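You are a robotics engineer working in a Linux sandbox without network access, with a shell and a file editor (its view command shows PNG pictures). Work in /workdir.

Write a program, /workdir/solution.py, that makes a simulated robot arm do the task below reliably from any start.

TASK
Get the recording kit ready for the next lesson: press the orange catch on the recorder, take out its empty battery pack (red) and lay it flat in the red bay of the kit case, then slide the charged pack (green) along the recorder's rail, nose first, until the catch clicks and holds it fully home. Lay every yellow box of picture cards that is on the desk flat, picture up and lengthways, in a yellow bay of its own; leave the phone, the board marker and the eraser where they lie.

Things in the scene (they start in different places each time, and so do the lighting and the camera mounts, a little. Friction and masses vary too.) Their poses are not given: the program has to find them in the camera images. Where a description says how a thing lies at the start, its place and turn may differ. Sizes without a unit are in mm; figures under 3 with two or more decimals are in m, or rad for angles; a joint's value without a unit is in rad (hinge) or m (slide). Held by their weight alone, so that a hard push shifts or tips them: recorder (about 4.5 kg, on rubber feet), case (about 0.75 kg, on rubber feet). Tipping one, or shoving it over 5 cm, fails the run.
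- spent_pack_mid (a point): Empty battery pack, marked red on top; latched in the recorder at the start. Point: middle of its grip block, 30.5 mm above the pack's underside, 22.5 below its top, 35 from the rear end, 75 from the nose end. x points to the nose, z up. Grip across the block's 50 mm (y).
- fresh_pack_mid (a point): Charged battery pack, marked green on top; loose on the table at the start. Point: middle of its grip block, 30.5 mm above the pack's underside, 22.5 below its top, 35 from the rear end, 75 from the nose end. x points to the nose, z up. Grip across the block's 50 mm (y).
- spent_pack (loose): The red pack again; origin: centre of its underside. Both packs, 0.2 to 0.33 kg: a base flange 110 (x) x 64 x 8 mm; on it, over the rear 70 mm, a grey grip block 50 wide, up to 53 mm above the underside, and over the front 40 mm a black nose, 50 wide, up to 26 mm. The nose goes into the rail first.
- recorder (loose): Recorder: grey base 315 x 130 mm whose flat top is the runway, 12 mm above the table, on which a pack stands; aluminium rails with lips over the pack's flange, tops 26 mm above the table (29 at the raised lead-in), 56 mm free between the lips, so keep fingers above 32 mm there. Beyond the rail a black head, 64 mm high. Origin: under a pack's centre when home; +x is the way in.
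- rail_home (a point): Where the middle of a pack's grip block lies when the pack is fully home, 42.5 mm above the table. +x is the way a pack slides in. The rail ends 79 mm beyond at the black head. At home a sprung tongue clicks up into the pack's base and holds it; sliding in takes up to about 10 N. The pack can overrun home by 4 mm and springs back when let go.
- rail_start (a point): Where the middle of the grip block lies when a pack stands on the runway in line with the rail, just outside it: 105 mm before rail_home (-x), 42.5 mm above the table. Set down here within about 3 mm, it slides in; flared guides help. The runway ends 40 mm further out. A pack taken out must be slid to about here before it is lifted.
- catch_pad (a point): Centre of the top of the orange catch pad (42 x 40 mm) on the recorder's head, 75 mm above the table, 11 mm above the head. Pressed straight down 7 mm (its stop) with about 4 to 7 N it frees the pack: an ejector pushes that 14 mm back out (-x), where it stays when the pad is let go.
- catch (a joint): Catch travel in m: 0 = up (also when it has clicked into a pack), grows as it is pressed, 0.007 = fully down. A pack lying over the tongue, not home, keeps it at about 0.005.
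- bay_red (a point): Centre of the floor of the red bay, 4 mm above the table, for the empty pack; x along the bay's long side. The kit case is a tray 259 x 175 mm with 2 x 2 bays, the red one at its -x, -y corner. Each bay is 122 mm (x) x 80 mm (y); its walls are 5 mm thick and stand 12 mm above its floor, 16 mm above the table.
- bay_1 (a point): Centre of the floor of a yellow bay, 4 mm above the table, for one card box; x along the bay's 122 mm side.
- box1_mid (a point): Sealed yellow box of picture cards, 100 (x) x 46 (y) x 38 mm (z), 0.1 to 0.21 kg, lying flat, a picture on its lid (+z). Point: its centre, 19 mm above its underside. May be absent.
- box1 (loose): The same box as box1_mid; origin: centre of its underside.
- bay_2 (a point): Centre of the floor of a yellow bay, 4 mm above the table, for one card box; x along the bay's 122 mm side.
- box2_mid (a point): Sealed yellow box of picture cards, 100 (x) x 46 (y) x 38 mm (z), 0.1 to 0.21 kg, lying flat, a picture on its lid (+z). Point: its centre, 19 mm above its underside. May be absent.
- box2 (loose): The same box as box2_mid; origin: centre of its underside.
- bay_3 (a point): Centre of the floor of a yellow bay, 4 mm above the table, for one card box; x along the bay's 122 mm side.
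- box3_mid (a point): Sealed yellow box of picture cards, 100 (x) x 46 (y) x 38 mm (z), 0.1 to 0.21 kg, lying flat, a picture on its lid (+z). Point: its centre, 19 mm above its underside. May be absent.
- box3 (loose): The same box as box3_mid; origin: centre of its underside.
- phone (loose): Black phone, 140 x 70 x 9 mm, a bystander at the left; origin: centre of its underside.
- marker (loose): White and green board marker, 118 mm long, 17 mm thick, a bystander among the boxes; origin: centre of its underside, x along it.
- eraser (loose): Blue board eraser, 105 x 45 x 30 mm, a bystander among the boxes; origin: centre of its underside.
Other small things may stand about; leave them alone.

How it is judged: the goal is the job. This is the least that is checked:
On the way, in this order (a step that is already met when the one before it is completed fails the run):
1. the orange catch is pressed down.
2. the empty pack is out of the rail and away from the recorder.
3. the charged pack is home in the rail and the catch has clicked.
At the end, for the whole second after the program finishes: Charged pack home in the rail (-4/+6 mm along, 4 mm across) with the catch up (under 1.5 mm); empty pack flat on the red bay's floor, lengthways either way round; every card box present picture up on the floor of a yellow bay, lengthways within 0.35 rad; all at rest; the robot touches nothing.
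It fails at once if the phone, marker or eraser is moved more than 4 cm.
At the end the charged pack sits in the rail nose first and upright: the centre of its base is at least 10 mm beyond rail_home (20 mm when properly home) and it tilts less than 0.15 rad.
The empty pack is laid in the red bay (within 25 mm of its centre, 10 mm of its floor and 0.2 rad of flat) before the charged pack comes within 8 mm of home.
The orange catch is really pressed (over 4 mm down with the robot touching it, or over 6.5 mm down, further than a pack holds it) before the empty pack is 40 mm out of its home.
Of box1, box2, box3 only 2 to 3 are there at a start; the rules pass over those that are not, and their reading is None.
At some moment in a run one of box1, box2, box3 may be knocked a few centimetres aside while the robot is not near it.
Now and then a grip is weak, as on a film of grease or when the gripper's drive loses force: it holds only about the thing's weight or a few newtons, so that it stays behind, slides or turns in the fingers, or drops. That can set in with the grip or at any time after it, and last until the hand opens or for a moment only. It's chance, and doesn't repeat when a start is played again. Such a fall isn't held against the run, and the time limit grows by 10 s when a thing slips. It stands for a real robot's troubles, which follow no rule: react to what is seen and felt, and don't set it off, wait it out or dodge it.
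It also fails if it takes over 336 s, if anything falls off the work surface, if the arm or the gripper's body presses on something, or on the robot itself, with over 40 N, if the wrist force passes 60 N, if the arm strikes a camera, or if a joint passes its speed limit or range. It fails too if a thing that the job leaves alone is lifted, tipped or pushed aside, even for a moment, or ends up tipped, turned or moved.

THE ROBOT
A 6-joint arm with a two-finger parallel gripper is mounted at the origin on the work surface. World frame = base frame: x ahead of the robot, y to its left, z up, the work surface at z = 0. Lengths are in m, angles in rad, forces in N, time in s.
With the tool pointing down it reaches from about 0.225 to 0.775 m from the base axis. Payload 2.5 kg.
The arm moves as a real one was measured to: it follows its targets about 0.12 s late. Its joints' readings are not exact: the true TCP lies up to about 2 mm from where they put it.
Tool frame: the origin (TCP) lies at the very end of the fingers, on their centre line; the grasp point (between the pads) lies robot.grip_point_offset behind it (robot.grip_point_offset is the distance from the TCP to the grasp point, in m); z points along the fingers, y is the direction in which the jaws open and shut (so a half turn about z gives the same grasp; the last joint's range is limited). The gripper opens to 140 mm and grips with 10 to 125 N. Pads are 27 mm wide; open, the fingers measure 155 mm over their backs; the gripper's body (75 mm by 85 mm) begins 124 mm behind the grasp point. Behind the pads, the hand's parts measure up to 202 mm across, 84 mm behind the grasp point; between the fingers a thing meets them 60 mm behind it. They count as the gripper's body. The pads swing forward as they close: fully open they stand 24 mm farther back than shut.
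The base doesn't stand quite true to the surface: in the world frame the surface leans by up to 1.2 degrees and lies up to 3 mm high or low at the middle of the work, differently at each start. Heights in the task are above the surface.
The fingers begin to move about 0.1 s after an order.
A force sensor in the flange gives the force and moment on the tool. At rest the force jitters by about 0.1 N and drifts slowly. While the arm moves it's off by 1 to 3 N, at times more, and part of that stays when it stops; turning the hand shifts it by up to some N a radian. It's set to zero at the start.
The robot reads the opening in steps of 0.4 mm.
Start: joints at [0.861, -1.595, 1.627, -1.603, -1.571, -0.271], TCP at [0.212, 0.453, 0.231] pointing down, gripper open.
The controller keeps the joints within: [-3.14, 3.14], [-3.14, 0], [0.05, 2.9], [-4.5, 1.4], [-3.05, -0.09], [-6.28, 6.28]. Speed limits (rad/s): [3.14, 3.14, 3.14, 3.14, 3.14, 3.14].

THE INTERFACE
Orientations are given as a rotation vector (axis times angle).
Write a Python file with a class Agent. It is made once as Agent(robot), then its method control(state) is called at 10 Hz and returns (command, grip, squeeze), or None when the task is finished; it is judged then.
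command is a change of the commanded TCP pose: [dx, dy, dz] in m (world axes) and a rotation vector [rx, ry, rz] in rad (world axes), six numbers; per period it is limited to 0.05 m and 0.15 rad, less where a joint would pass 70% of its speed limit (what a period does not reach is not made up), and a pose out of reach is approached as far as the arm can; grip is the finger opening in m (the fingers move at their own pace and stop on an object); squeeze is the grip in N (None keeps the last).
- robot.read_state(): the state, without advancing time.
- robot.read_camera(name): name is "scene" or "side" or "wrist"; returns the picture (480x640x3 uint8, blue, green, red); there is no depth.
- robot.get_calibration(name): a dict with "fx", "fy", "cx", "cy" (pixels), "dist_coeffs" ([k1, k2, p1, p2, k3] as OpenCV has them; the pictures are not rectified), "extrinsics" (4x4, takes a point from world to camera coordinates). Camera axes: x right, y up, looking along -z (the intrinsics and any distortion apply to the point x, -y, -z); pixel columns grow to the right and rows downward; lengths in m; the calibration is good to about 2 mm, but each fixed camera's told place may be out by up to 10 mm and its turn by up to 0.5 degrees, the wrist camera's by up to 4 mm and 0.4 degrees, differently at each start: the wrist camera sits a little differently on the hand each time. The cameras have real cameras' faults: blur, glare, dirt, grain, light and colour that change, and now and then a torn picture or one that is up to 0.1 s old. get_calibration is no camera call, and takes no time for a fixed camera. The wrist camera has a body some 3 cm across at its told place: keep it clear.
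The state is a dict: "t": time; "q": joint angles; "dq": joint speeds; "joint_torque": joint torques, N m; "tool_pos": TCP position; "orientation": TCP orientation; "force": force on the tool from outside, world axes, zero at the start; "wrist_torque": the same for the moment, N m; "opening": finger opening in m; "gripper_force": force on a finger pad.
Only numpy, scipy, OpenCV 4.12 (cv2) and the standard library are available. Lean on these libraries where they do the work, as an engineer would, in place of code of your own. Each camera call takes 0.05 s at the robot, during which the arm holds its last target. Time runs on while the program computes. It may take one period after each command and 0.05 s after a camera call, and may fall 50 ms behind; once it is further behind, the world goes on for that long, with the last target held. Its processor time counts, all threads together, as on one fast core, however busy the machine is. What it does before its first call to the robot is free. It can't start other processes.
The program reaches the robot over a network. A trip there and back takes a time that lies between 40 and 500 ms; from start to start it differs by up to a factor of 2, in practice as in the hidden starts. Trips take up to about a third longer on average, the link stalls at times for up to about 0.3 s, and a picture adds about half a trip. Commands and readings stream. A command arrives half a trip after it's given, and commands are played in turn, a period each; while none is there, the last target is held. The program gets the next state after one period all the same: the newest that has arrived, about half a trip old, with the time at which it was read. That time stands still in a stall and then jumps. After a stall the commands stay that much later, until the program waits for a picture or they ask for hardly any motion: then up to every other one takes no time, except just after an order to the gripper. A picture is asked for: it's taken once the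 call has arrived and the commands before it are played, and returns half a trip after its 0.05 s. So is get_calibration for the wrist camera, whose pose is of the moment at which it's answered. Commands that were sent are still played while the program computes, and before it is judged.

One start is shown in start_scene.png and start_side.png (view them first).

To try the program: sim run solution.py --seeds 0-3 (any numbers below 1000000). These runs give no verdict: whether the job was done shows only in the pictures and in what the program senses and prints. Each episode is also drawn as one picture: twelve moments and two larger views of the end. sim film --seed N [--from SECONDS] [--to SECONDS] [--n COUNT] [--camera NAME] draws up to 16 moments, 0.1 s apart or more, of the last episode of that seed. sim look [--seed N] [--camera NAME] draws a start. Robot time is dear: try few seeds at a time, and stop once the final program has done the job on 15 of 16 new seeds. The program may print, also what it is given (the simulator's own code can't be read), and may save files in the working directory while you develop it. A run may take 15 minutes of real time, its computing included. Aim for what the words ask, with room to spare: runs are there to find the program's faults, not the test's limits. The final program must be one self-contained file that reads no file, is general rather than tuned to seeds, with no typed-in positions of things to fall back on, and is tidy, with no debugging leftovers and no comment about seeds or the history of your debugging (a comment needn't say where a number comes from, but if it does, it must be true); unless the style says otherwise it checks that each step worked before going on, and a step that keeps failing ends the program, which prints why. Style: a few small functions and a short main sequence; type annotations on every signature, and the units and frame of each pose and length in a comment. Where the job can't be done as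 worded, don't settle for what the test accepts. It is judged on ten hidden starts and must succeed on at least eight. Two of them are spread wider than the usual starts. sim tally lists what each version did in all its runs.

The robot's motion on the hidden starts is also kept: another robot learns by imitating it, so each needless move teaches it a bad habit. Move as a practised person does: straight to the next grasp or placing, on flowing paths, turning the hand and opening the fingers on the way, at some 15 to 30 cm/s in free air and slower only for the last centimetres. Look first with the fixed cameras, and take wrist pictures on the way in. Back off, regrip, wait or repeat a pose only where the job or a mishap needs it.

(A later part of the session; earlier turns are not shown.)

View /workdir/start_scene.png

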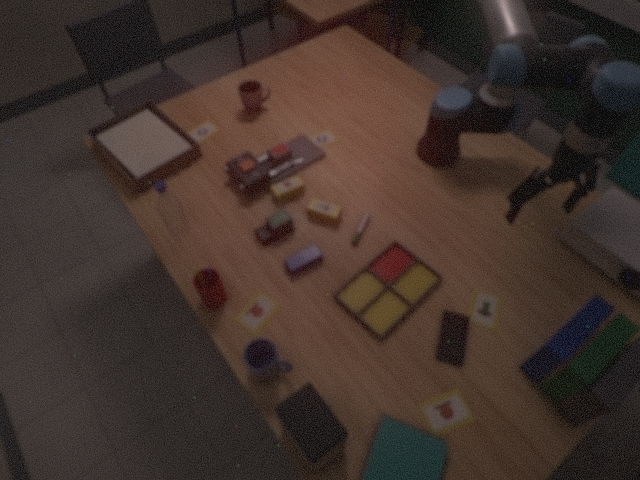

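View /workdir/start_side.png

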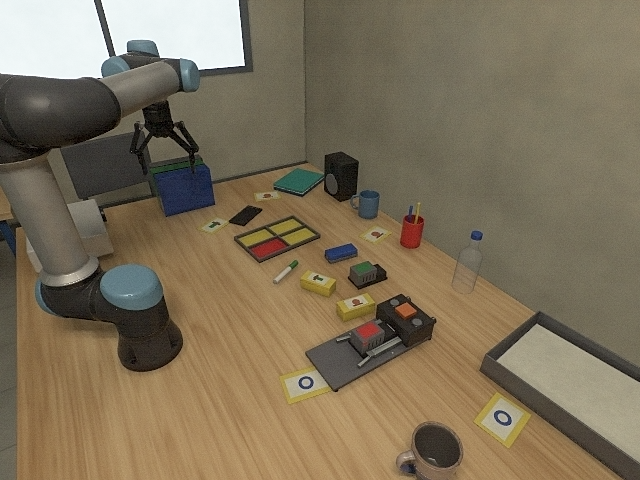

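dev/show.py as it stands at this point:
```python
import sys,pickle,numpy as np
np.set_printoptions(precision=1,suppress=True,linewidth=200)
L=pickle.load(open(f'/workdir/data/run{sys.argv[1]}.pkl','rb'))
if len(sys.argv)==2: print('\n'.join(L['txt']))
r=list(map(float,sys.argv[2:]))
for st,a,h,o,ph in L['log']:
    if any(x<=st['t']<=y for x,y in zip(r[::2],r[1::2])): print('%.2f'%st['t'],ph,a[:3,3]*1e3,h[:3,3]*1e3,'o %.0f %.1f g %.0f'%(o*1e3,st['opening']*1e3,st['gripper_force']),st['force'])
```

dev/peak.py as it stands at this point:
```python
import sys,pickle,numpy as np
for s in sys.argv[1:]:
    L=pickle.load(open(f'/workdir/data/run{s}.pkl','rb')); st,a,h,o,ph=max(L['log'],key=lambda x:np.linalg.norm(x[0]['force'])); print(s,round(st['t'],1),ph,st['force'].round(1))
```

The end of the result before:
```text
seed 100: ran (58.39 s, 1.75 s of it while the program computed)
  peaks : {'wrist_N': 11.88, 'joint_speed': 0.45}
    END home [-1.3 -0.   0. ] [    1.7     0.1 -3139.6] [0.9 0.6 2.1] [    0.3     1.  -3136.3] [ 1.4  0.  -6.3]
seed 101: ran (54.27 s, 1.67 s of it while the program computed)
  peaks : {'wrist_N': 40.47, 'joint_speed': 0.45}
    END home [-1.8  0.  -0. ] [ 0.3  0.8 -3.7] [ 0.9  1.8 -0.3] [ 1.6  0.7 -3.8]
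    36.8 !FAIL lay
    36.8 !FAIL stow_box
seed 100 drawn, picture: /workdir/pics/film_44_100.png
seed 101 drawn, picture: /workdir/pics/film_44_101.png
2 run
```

```bash
cd /workdir/dev && python3 show.py 101 | cut -c1-150; python3 show.py 101 32 38.5 | tail -70
```

View /workdir/pics/film_44_101.png

```text
0.2    meas 0 hand FIXED 0.00 0.64 [ 212.4  452.6  231.2 1132. ] [-0.5  1.1 -1.  -0.3 -0.   0.4  0.   0.   0. ]
0.2 > eject
5.9    meas 1 recorder STANDING 0.81 0.67 [ 539.4 -237.     0.    57.9] [-0.4  1.1 -0.9 -0.1  0.7 -0.2 -2.1 -7.5 -1.8]
7.8 > locate empty pack
9.6    meas 2 recorder STANDING 0.81 0.81 [ 539.6 -236.3    0.    58.2] [-0.3  1.1 -0.9 -0.1  0.9 -0.  -2.6 -8.5 -2.2]
9.6    meas 2 empty pack STANDING 0.81 0.85 [ 523.4 -236.9   12.    55.2] [-0.3  1.1 -0.9 -0.1  0.9 -0.  -2.6 -8.5 -2.2]
9.6 > grip empty pack
11.2 > stow_spent empty pack
12.5 > check_hold empty pack recorder
13.2    meas 3 recorder STANDING 0.81 0.96 [ 539.  -235.2    0.    59.6] [-0.4  1.2 -0.9 -0.1  0.8 -0.7 -2.4 -7.8 -2.8]
13.2    meas 3 empty pack HELD 0.81 0.80 [ 0.  0. -0.  0.  0.  0.] [-0.4  1.2 -0.9 -0.1  0.8 -0.7 -2.4 -7.8 -2.8]
16.0 > check_hold empty pack kit case
16.7    meas 4 kit case STANDING 0.86 0.79 [479.2 333.9   0.  -32.8] [ -0.5   1.3  -0.8  -0.3   0.1  -0.8  -3.5 -10.7  -7.4]
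16.7    meas 4 empty pack HELD 0.86 0.79 [0. 0. 0. 0. 0. 0.] [ -0.5   1.3  -0.8  -0.3   0.1  -0.8  -3.5 -10.7  -7.4]
16.7 > lay empty pack
18.5 > release
18.8 > locate charged pack
21.4    meas 5 charged pack STANDING 0.94 0.87 [ 696.6  128.5   -0.  -464.7] [ -0.6   0.9  -0.7  -0.4  -0.4   1.4  -3.2 -16.   -6. ]
21.4 > grip charged pack
23.1 > insert_fresh charged pack
25.8 > check_hold charged pack recorder
26.5    meas 6 recorder STANDING 0.94 0.97 [ 539.4 -235.6    0.    57.9] [ -0.6   0.9  -0.7  -0.4  -0.4   1.1  -3.1 -15.7  -6.3]
26.5    meas 6 charged pack HELD 0.94 0.90 [ 0. -0.  0. -0.  0. -0.] [ -0.6   0.9  -0.7  -0.4  -0.4   1.1  -3.1 -15.7  -6.3]
29.9 > release
30.3 > locate charged pack
31.8    meas 7 recorder STANDING 0.94 0.83 [ 540.1 -236.7    0.    59.1] [ -0.6   0.9  -0.7  -0.3  -0.1   1.2  -3.2 -15.   -6.1]
31.8    meas 7 charged pack STANDING 0.94 0.66 [ 538.2 -235.5   12.    68.2] [ -0.6   0.9  -0.7  -0.4  -0.2   1.2  -3.2 -15.   -6. ]
31.8 > locate card box
34.0    meas 8 card box STANDING 0.77 0.83 [501.   23.    0.  267.7] [ -0.6   0.9  -0.7  -0.4  -0.2   1.2  -3.2 -15.   -6. ]
34.0    meas 8 eraser STANDING 0.73 0.56 [412.9 -74.4   0.   68.4] [ -0.6   0.9  -0.7  -0.4  -0.2   1.2  -3.2 -15.   -6. ]
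34.0 > grip card box
35.6 > stow_box card box
35.6 > lay card box
36.5 > release
36.8 !FAIL lay
36.8 !FAIL stow_box
36.8 > locate card box
38.0    meas 9 card box STANDING 0.80 0.82 [501.1  23.    0.  271.6] [ -0.6   0.9  -0.7  -0.4  -0.2   1.2  -3.2 -15.   -6. ]
38.0    MISS 9 eraser 0.48
38.0 > grip card box
39.6 > stow_box card box
39.6 > lay card box
42.5 > release
42.8 > locate card box
45.0    meas 10 card box STANDING 0.85 0.85 [363.5 105.9   0.  706.8] [ -0.6   0.9  -0.7  -0.4  -0.2   1.2  -3.2 -15.   -6. ]
45.0 > grip card box
46.7 > stow_box card box
46.7 > lay card box
49.7 > release
51.8    meas 11 kit case STANDING 0.85 0.76 [479.2 333.5   0.  -29.2] [ -0.7   0.8  -0.7  -0.4  -0.5   1.7  -3.4 -15.7  -7.2]
51.8    meas 11 empty pack STANDING 0.86 0.78 [416.1 293.6   4.  -33. ] [ -0.7   0.8  -0.7  -0.4  -0.5   1.7  -3.4 -15.7  -7.2]
51.8    meas 11 card box STANDING 0.87 0.74 [417.3 378.6   4.  -32.9] [ -0.7   0.8  -0.7  -0.4  -0.5   1.7  -3.4 -15.7  -7.2]
51.8    meas 11 card box STANDING 0.80 1.00 [542.4 291.    4.  -29.5] [ -0.7   0.8  -0.7  -0.4  -0.5   1.7  -3.4 -15.7  -7.2]
32.06 locate [ 526.5 -213.4   97.1] [ 529.3 -236.2   97.1] o 74 78.0 g 0 [ 2.7  0.3 -0.4]
32.15 locate [ 523.4 -187.8   97.1] [ 529.3 -236.1   97.1] o 74 78.0 g 0 [ 2.8  0.1 -0. ]
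32.26 locate [ 519.9 -160.    97.1] [ 529.3 -235.5   97.1] o 74 73.9 g 0 [ 2.6 -0.3 -0. ]
32.33 locate [ 516.5 -132.2   97.1] [ 529.  -233.4   97. ] o 74 73.9 g 0 [ 2.1  0.2 -0.2]
32.46 locate [ 513.1 -104.5   97.1] [ 527.5 -221.    97. ] o 74 73.9 g 0 [ 2.2 -2.3 -0.2]
32.55 locate [509.7 -76.7  97. ] [ 525.4 -202.7   97. ] o 74 73.9 g 0 [ 2.8 -0.5  0.9]
32.66 locate [506.2 -48.9  97. ] [ 522.1 -175.    97.1] o 74 73.9 g 0 [ 2.3 -1.4  0.1]
32.73 locate [502.8 -21.4  96.8] [ 519.7 -154.4   97.1] o 74 73.9 g 0 [ 2.4 -0.4 -0.9]
32.85 locate [500.    1.8  94.5] [ 515.7 -122.1   97.1] o 74 73.9 g 0 [2.3 0.2 0.7]
32.96 locate [498.4  14.2  89.5] [512.  -92.1  97.1] o 74 73.9 g 0 [ 2.2 -0.3 -1.3]
33.06 locate [498.1  17.1  85.8] [508.6 -64.3  97.1] o 74 73.9 g 0 [2.7 0.4 0.1]
33.16 locate [498.1  17.2  85. ] [505.2 -36.7  96.9] o 74 73.9 g 0 [ 1.7 -0.3  0.3]
33.25 locate [498.1  17.2  85. ] [502.4 -13.7  95.7] o 74 73.9 g 0 [0.7 1.9 0.5]
33.36 locate [498.1  17.2  85. ] [499.7   5.7  92.1] o 74 73.9 g 0 [1.  1.8 0.1]
33.44 locate [498.1  17.2  85. ] [498.7  13.1  88.9] o 74 73.9 g 0 [ 1.8  0.8 -0.4]
33.55 grip [498.1  17.2  84.7] [498.1  17.2  85. ] o 60 73.9 g 0 [1.9 0.4 0.3]
34.25 grip [498.5  18.   81.2] [498.1  17.2  85. ] o 60 73.9 g 0 [ 1.6  0.4 -0.1]
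34.33 grip [499.5  20.   71.5] [498.1  17.2  85. ] o 60 73.9 g 0 [ 1.2  0.5 -0.1]
34.45 grip [500.5  22.1  58.5] [498.1  17.2  85. ] o 60 73.9 g 0 [1.3 0.4 0. ]
34.54 grip [501.   22.9  47.1] [498.2  17.2  84.7] o 60 61.2 g 0 [ 1.3 -0.1  0.5]
34.63 grip [501.   23.   36.9] [498.4  17.7  82.9] o 60 60.1 g 0 [ 1.3  0.2 -0.2]
34.75 grip [501.   23.   27.6] [499.2  18.9  76.7] o 60 60.1 g 0 [0.5 0.9 1.4]
34.84 grip [501.   23.   21.4] [500.1  20.6  67.3] o 60 60.1 g 0 [1.2 0.5 0.1]
34.94 grip [501.   23.   19.2] [500.7  22.1  55.5] o 60 60.1 g 0 [2.  0.9 0.4]
35.05 grip [501.  23.  19.] [500.9  22.8  43.6] o 60 60.1 g 0 [1.4 0.1 0.3]
35.12 grip [501.  23.  19.] [501.   22.9  36.1] o 42 60.1 g 0 [1.8 0.1 0.5]
35.24 grip [501.  23.  19.] [500.9  23.   26.4] o 42 60.1 g 0 [ 1.7 -0.3  0.2]
35.35 grip [501.  23.  19.] [500.9  23.   21.2] o 42 60.1 g 0 [ 2.1 -0.2 -0.3]
35.44 grip [501.  23.  19.] [500.9  23.   19.5] o 42 60.1 g 0 [2.  0.1 0.1]
35.55 grip [501.  23.  19.] [501.   23.   19.1] o 42 50.0 g 0 [1.9 0.2 0.2]
35.65 lay [501.   23.   19.3] [501.1  23.1  19.1] o 42 45.1 g 15 [1.1 1.  2.9]
35.75 lay [501.  23.  23.] [501.1  23.1  19.1] o 42 45.1 g 14 [1.9 0.7 1.5]
35.84 lay [501.   23.   33.9] [501.1  23.1  19.1] o 42 45.1 g 14 [2.2 0.9 1.2]
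35.94 lay [501.   23.   50.5] [501.1  23.1  19.1] o 42 45.1 g 14 [1.9 0.7 1.3]
36.04 lay [501.   23.1  68.5] [501.   23.   19.1] o 42 45.1 g 14 [ 2.4  0.3 -1.5]
36.13 lay [501.4  25.8  84.7] [500.8  23.   20.5] o 42 45.1 g 14 [ 2.8 -0.1 -1.5]
36.23 lay [503.2  37.8  94.9] [500.7  23.   26.3] o 42 45.1 g 14 [ 2.3  0.4 -2.6]
36.34 lay [503.2  37.8  94.9] [500.8  23.   39.3] o 42 43.3 g 0 [ 1.1 -0.8 -1.4]
36.45 release [503.2  37.8  94.9] [501.1  23.   57.1] o 60 42.5 g 0 [ 1.5 -1.2  0. ]
36.54 release [503.2  37.8  94.9] [501.5  24.2  72.6] o 60 42.5 g 0 [ 1.1 -1.   0.7]
36.65 release [503.2  37.8  94.9] [502.6  31.1  87.4] o 60 42.5 g 0 [1.8 0.7 1.3]
36.75 locate [503.2  37.4  94.7] [503.4  36.3  93.5] o 74 42.5 g 0 [ 2.5  0.6 -0.1]
36.85 locate [502.6  33.9  92.3] [503.3  37.5  94.7] o 74 52.6 g 0 [ 2.1 -0.4 -0.2]
36.95 locate [501.5  27.8  88.2] [503.3  37.7  94.9] o 74 60.1 g 0 [ 2.3 -0.1 -0.2]
37.04 locate [500.8  23.7  85.4] [503.2  37.7  94.9] o 74 60.1 g 0 [ 2.   0.1 -0.3]
37.15 locate [500.7  23.   85. ] [503.2  37.5  94.8] o 74 69.8 g 0 [2.3 0.5 0.1]
37.24 locate [500.7  23.   85. ] [503.   35.9  93.7] o 74 73.9 g 0 [ 2.4  0.1 -0. ]
37.35 locate [500.7  23.   85. ] [502.2  31.3  90.6] o 74 73.9 g 0 [2.2 0.5 0.3]
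37.45 locate [500.7  23.   85. ] [501.3  26.5  87.3] o 74 73.9 g 0 [ 1.5  0.2 -0.3]
37.53 grip [500.7  23.   84.7] [500.7  23.   85. ] o 60 73.9 g 0 [ 1.4 -0.1 -0.2]
38.22 grip [500.8  23.   81. ] [500.7  23.   85. ] o 60 73.9 g 0 [ 1.9 -0.1  0.1]
38.32 grip [500.9  23.   70.8] [500.7  23.   85. ] o 60 73.9 g 0 [ 1.9 -0.  -0. ]
38.41 grip [501.   23.   57.5] [500.7  23.   85. ] o 60 73.9 g 0 [2.  0.  0.2]
```

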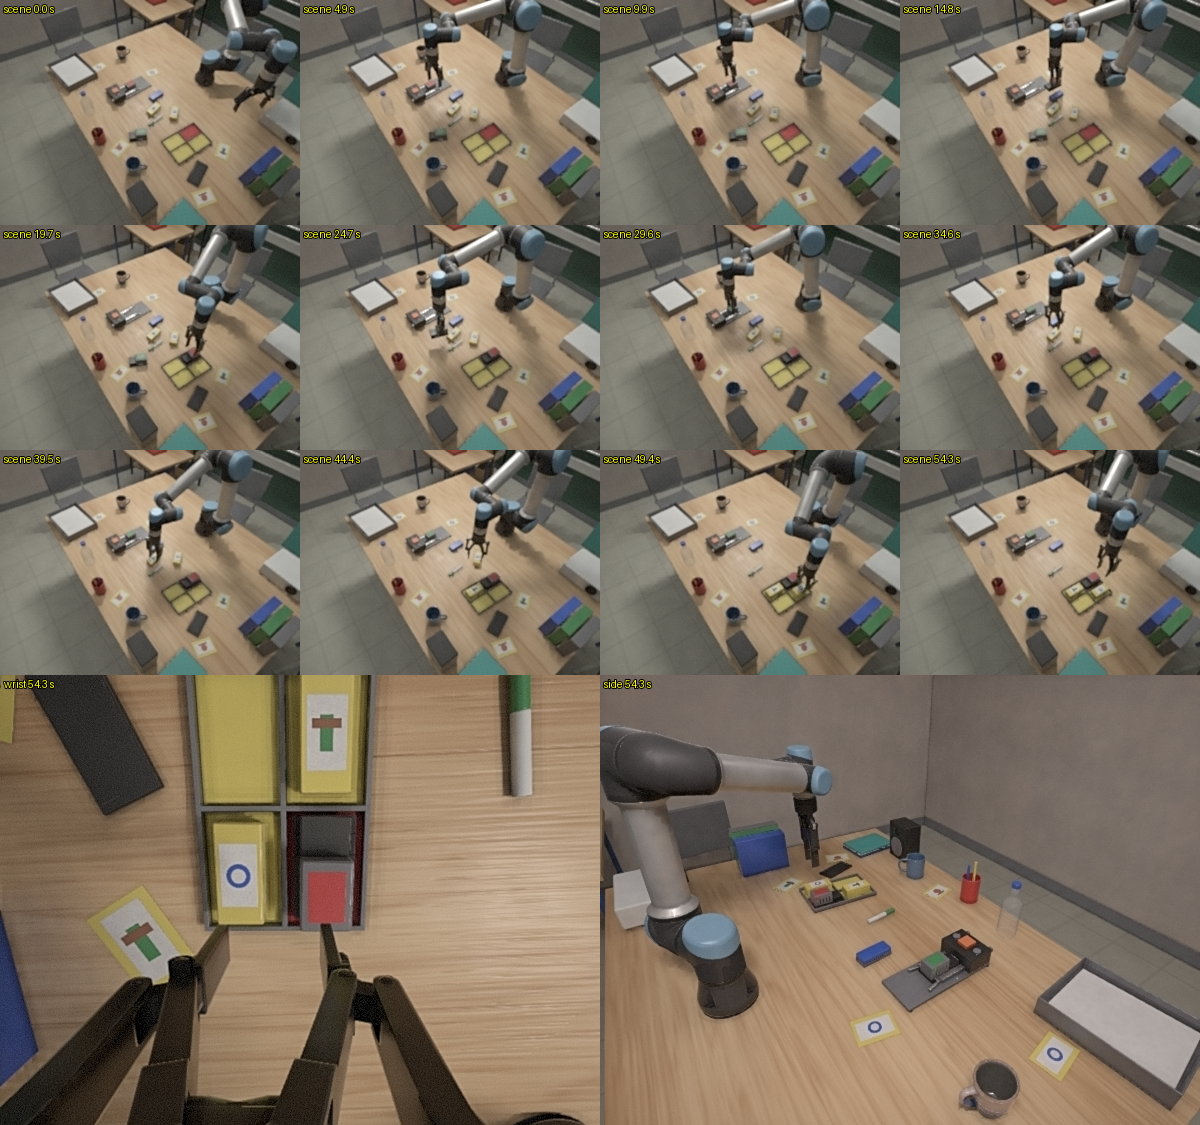

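```bash
cd /workdir/dev && python3 peak.py 100 101; python3 show.py 101 5.8 9.6 | tail -40;  python3 show.py 100 5.5 9.6 | tail -40
```

```text
100 29.6 insert_fresh [-10.3   1.8   8. ]
101 42.8 locate [-15.7  -6.3  38.5]
6.09 eject [ 590.4 -237.   123.4] [ 584.8 -237.6  126.1] o 0 89.9 g 0 [ 2.4 -0.1 -0.4]
6.18 eject [ 605.3 -235.3  116. ] [ 584.9 -237.6  126.1] o 0 89.9 g 0 [ 2.4  0.2 -0.3]
6.29 eject [ 625.8 -233.   104.3] [ 584.9 -237.6  126.1] o 0 89.9 g 0 [ 2.3 -0.2 -0.4]
6.38 eject [ 639.8 -231.5   92.4] [ 585.4 -237.6  125.9] o 0 73.9 g 0 [ 2.  -0.2 -0.1]
6.49 eject [ 644.  -231.    84.7] [ 589.2 -237.2  124.1] o 0 47.0 g 0 [ 1.1 -0.8  0.2]
6.58 eject [ 644.3 -231.    81.7] [ 598.6 -236.3  119.7] o 0 23.9 g 0 [ 1.4 -0.3  0.4]
6.69 eject [ 644.3 -231.    80.3] [ 616.8 -234.4  109.8] o 0 0.4 g 0 [2.8 0.5 0.9]
6.79 eject [ 644.3 -231.    78.9] [ 632.2 -232.5   98.3] o 0 0.0 g 0 [ 3.9  0.7 -0.3]
6.88 eject [ 644.3 -231.    77.5] [ 639.7 -231.4   90.1] o 0 0.0 g 0 [ 2.7 -0.3 -0.4]
6.99 eject [ 644.3 -231.    76.1] [ 643.4 -230.9   83.5] o 0 0.0 g 0 [ 2.2  0.3 -0.3]
7.07 eject [ 644.3 -231.    74.7] [ 644.  -230.9   81.6] o 0 0.0 g 0 [ 2.7 -0.2  0.3]
7.19 eject [ 644.3 -231.    73.3] [ 644.2 -231.    79.6] o 0 0.0 g 0 [ 1.9 -0.1  0.5]
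7.28 eject [ 644.3 -231.    73.2] [ 644.3 -231.    78.3] o 0 -0.0 g 2 [0.7 0.6 3.5]
7.39 eject [ 644.3 -231.    72.7] [ 644.3 -231.    77. ] o 0 -0.0 g 2 [0.1 0.5 3.7]
7.49 eject [ 644.3 -231.    71.9] [ 644.4 -231.    75.7] o 0 -0.0 g 2 [1.1 0.6 3.2]
7.58 eject [ 644.3 -231.    71.4] [ 644.4 -231.    74.5] o 0 -0.0 g 2 [0.8 0.8 3.9]
7.67 eject [ 644.3 -231.    71.3] [ 644.4 -231.    73.8] o 0 -0.0 g 2 [0.8 0.3 3.9]
7.79 locate [ 644.3 -231.    71.6] [ 644.4 -231.    73.3] o 0 -0.0 g 2 [1.1 0.5 4.5]
7.89 locate [ 644.2 -231.    75.3] [ 644.4 -231.    72.6] o 0 -0.0 g 2 [2.  0.4 3.8]
7.99 locate [ 641.6 -231.1   84.5] [ 644.4 -231.    72.1] o 0 -0.0 g 2 [1.6 0.7 3.9]
8.09 locate [ 629.7 -231.8   93.5] [ 644.4 -231.1   71.8] o 0 -0.0 g 2 [1.6 0.4 3.9]
8.18 locate [ 606.9 -233.1   96.8] [ 644.4 -231.    71.8] o 78 -0.0 g 2 [1.9 0.1 3.9]
8.27 locate [ 579.3 -234.7   97. ] [ 644.3 -231.    73.2] o 78 -0.0 g 1 [2.4 0.3 1.4]
8.38 locate [ 551.8 -236.3   97. ] [ 642.7 -231.    79.3] o 78 -0.0 g 0 [ 5.4  0.5 -1.2]
8.48 locate [ 529.3 -237.6   97. ] [ 635.9 -231.5   87.7] o 78 -0.0 g 0 [ 4.3 -0.3 -0.5]
8.59 locate [ 517.9 -238.3   97. ] [ 618.2 -232.7   94.3] o 78 11.9 g 0 [3.4 0.6 1. ]
8.69 locate [ 515.5 -238.4   97. ] [ 594.  -234.3   96.7] o 78 36.9 g 0 [ 3.8  0.5 -0.2]
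8.78 locate [ 515.5 -238.4   97. ] [ 571.6 -235.6   97.2] o 78 57.8 g 0 [ 1.7 -0.   0.5]
8.84 locate [ 515.5 -238.4   97. ] [ 554.4 -236.6   97.3] o 78 74.6 g 0 [ 2.8 -0.3  0.4]
8.84 locate [ 515.5 -238.4   97. ] [ 554.4 -236.6   97.3] o 78 74.6 g 0 [ 2.8 -0.3  0.4]
8.84 locate [ 515.5 -238.4   97. ] [ 554.4 -236.6   97.3] o 78 74.6 g 0 [ 2.8 -0.3  0.4]
9.18 grip [ 515.5 -238.5   97. ] [ 515.6 -238.5   97.3] o 64 78.0 g 0 [2.8 0.1 0.3]
5.52 eject [529.8 331.7  70.8] [529.9 331.8  74.2] o 0 -0.0 g 2 [-3.6  1.1  3.8]
5.62 eject [529.8 331.7  70.1] [529.8 331.8  73.1] o 0 -0.0 g 2 [-3.6  1.   4.4]
5.72 eject [529.8 331.7  70.1] [529.9 331.8  72.6] o 0 -0.0 g 1 [-3.1  1.1  2.7]
5.82 locate [529.8 331.7  70.4] [529.9 331.8  72. ] o 0 -0.0 g 2 [-3.5  1.3  4.1]
5.90 locate [529.8 331.7  74.1] [529.9 331.8  71.3] o 0 -0.0 g 2 [-2.8  1.   3.8]
6.01 locate [527.6 332.2  83.5] [529.9 331.8  70.8] o 0 -0.0 g 3 [-4.1  0.6  7.1]
6.12 locate [516.8 334.7  93. ] [530.  331.8  70.8] o 0 -0.0 g 3 [-4.1  0.6  7.8]
6.20 locate [495.1 339.7  96.7] [529.9 331.8  71.1] o 78 -0.0 g 2 [-2.8  1.4  3.8]
6.31 locate [468.3 345.9  97. ] [529.5 331.8  74.4] o 78 -0.0 g 1 [-1.5  1.5  1.9]
6.42 locate [441.3 352.1  97. ] [527.2 332.3  81.8] o 78 -0.0 g 0 [-1.4  1.  -0.2]
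6.51 locate [418.8 357.3  97. ] [519.6 334.   89.1] o 78 -0.0 g 0 [-0.4  0.8  1.2]
6.61 locate [406.8 360.   97. ] [502.4 338.2  94.7] o 78 16.0 g 0 [-1.1  0.7  1.4]
6.72 locate [404.1 360.6  97. ] [476.1 344.4  96.7] o 78 43.3 g 0 [-0.8  1.   0.1]
6.82 locate [404.1 360.6  97. ] [450.  350.5  97.1] o 78 68.3 g 0 [-2.6  1.1  0.1]
6.92 locate [404.1 360.6  97. ] [427.  355.7  97.2] o 78 78.0 g 0 [-4.2  2.3 -0.1]
7.02 locate [404.1 360.6  97. ] [412.2 359.   97.2] o 78 78.0 g 0 [-3.4  2.  -0.1]
7.11 locate [404.1 360.6  97. ] [406.4 360.3  97.2] o 78 78.0 g 0 [-2.4  1.1  0.3]
7.21 grip [403.9 360.7  96.7] [403.9 360.7  97.1] o 64 78.0 g 0 [-2.1  1.   0. ]
7.77 grip [403.5 360.9  93.2] [403.9 360.7  97. ] o 64 78.0 g 0 [-2.   1.3  0.1]
7.89 grip [402.6 361.2  83.8] [403.9 360.7  97.1] o 64 78.0 g 0 [-1.7  1.3  0.1]
7.97 grip [401.9 361.4  71.9] [403.9 360.7  97. ] o 64 78.0 g 0 [-1.8  1.5 -0.1]
8.07 grip [401.7 361.5  61.2] [403.9 360.8  96.4] o 64 64.2 g 0 [-2.1  1.1  0.4]
8.19 grip [401.7 361.5  51.3] [403.6 361.   92.1] o 64 64.2 g 0 [-2.2  1.2  1.1]
8.28 grip [401.7 361.5  43.2] [402.9 361.2  85.3] o 64 64.2 g 0 [-2.1  0.6  1.5]
8.39 grip [401.7 361.5  38.9] [402.2 361.4  74.3] o 64 64.2 g 0 [-2.1  0.8  0.8]
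8.48 grip [401.7 361.5  38. ] [401.9 361.5  64.5] o 64 64.2 g 0 [-2.1  1.3  0.5]
8.59 grip [401.7 361.5  38. ] [401.7 361.5  53.8] o 64 64.2 g 0 [-2.7  2.   0.2]
8.69 grip [401.7 361.5  38. ] [401.6 361.4  45.6] o 46 64.2 g 0 [-2.   1.8 -0.2]
8.79 grip [401.7 361.5  38. ] [401.6 361.4  40.6] o 46 64.2 g 0 [-2.3  0.9 -0.6]
8.89 grip [401.7 361.5  38. ] [401.6 361.4  38.5] o 46 64.2 g 0 [-2.5  0.7  0.3]
8.97 grip [401.7 361.5  38. ] [401.6 361.4  38.1] o 46 64.2 g 0 [-2.3  1.5  0.5]
9.09 stow_spent [401.5 361.5  38. ] [401.8 361.5  38.1] o 46 49.2 g 18 [-4.7  0.7  4.4]
9.18 stow_spent [399.1 362.1  38. ] [401.8 361.5  38.2] o 46 49.2 g 18 [-3.1  1.3  3.2]
9.28 stow_spent [392.  363.7  38. ] [401.8 361.5  38.2] o 46 49.2 g 18 [-3.2  1.3  3. ]
9.39 stow_spent [381.2 366.2  38. ] [401.8 361.5  38.1] o 46 49.2 g 18 [-2.7  1.6  2.8]
9.47 stow_spent [369.6 368.9  38. ] [401.6 361.6  38.2] o 46 49.2 g 17 [-0.7  1.3  1.5]
9.59 stow_spent [357.9 371.6  38. ] [399.2 362.1  38.1] o 46 49.2 g 17 [-0.1  1.   0.9]
```

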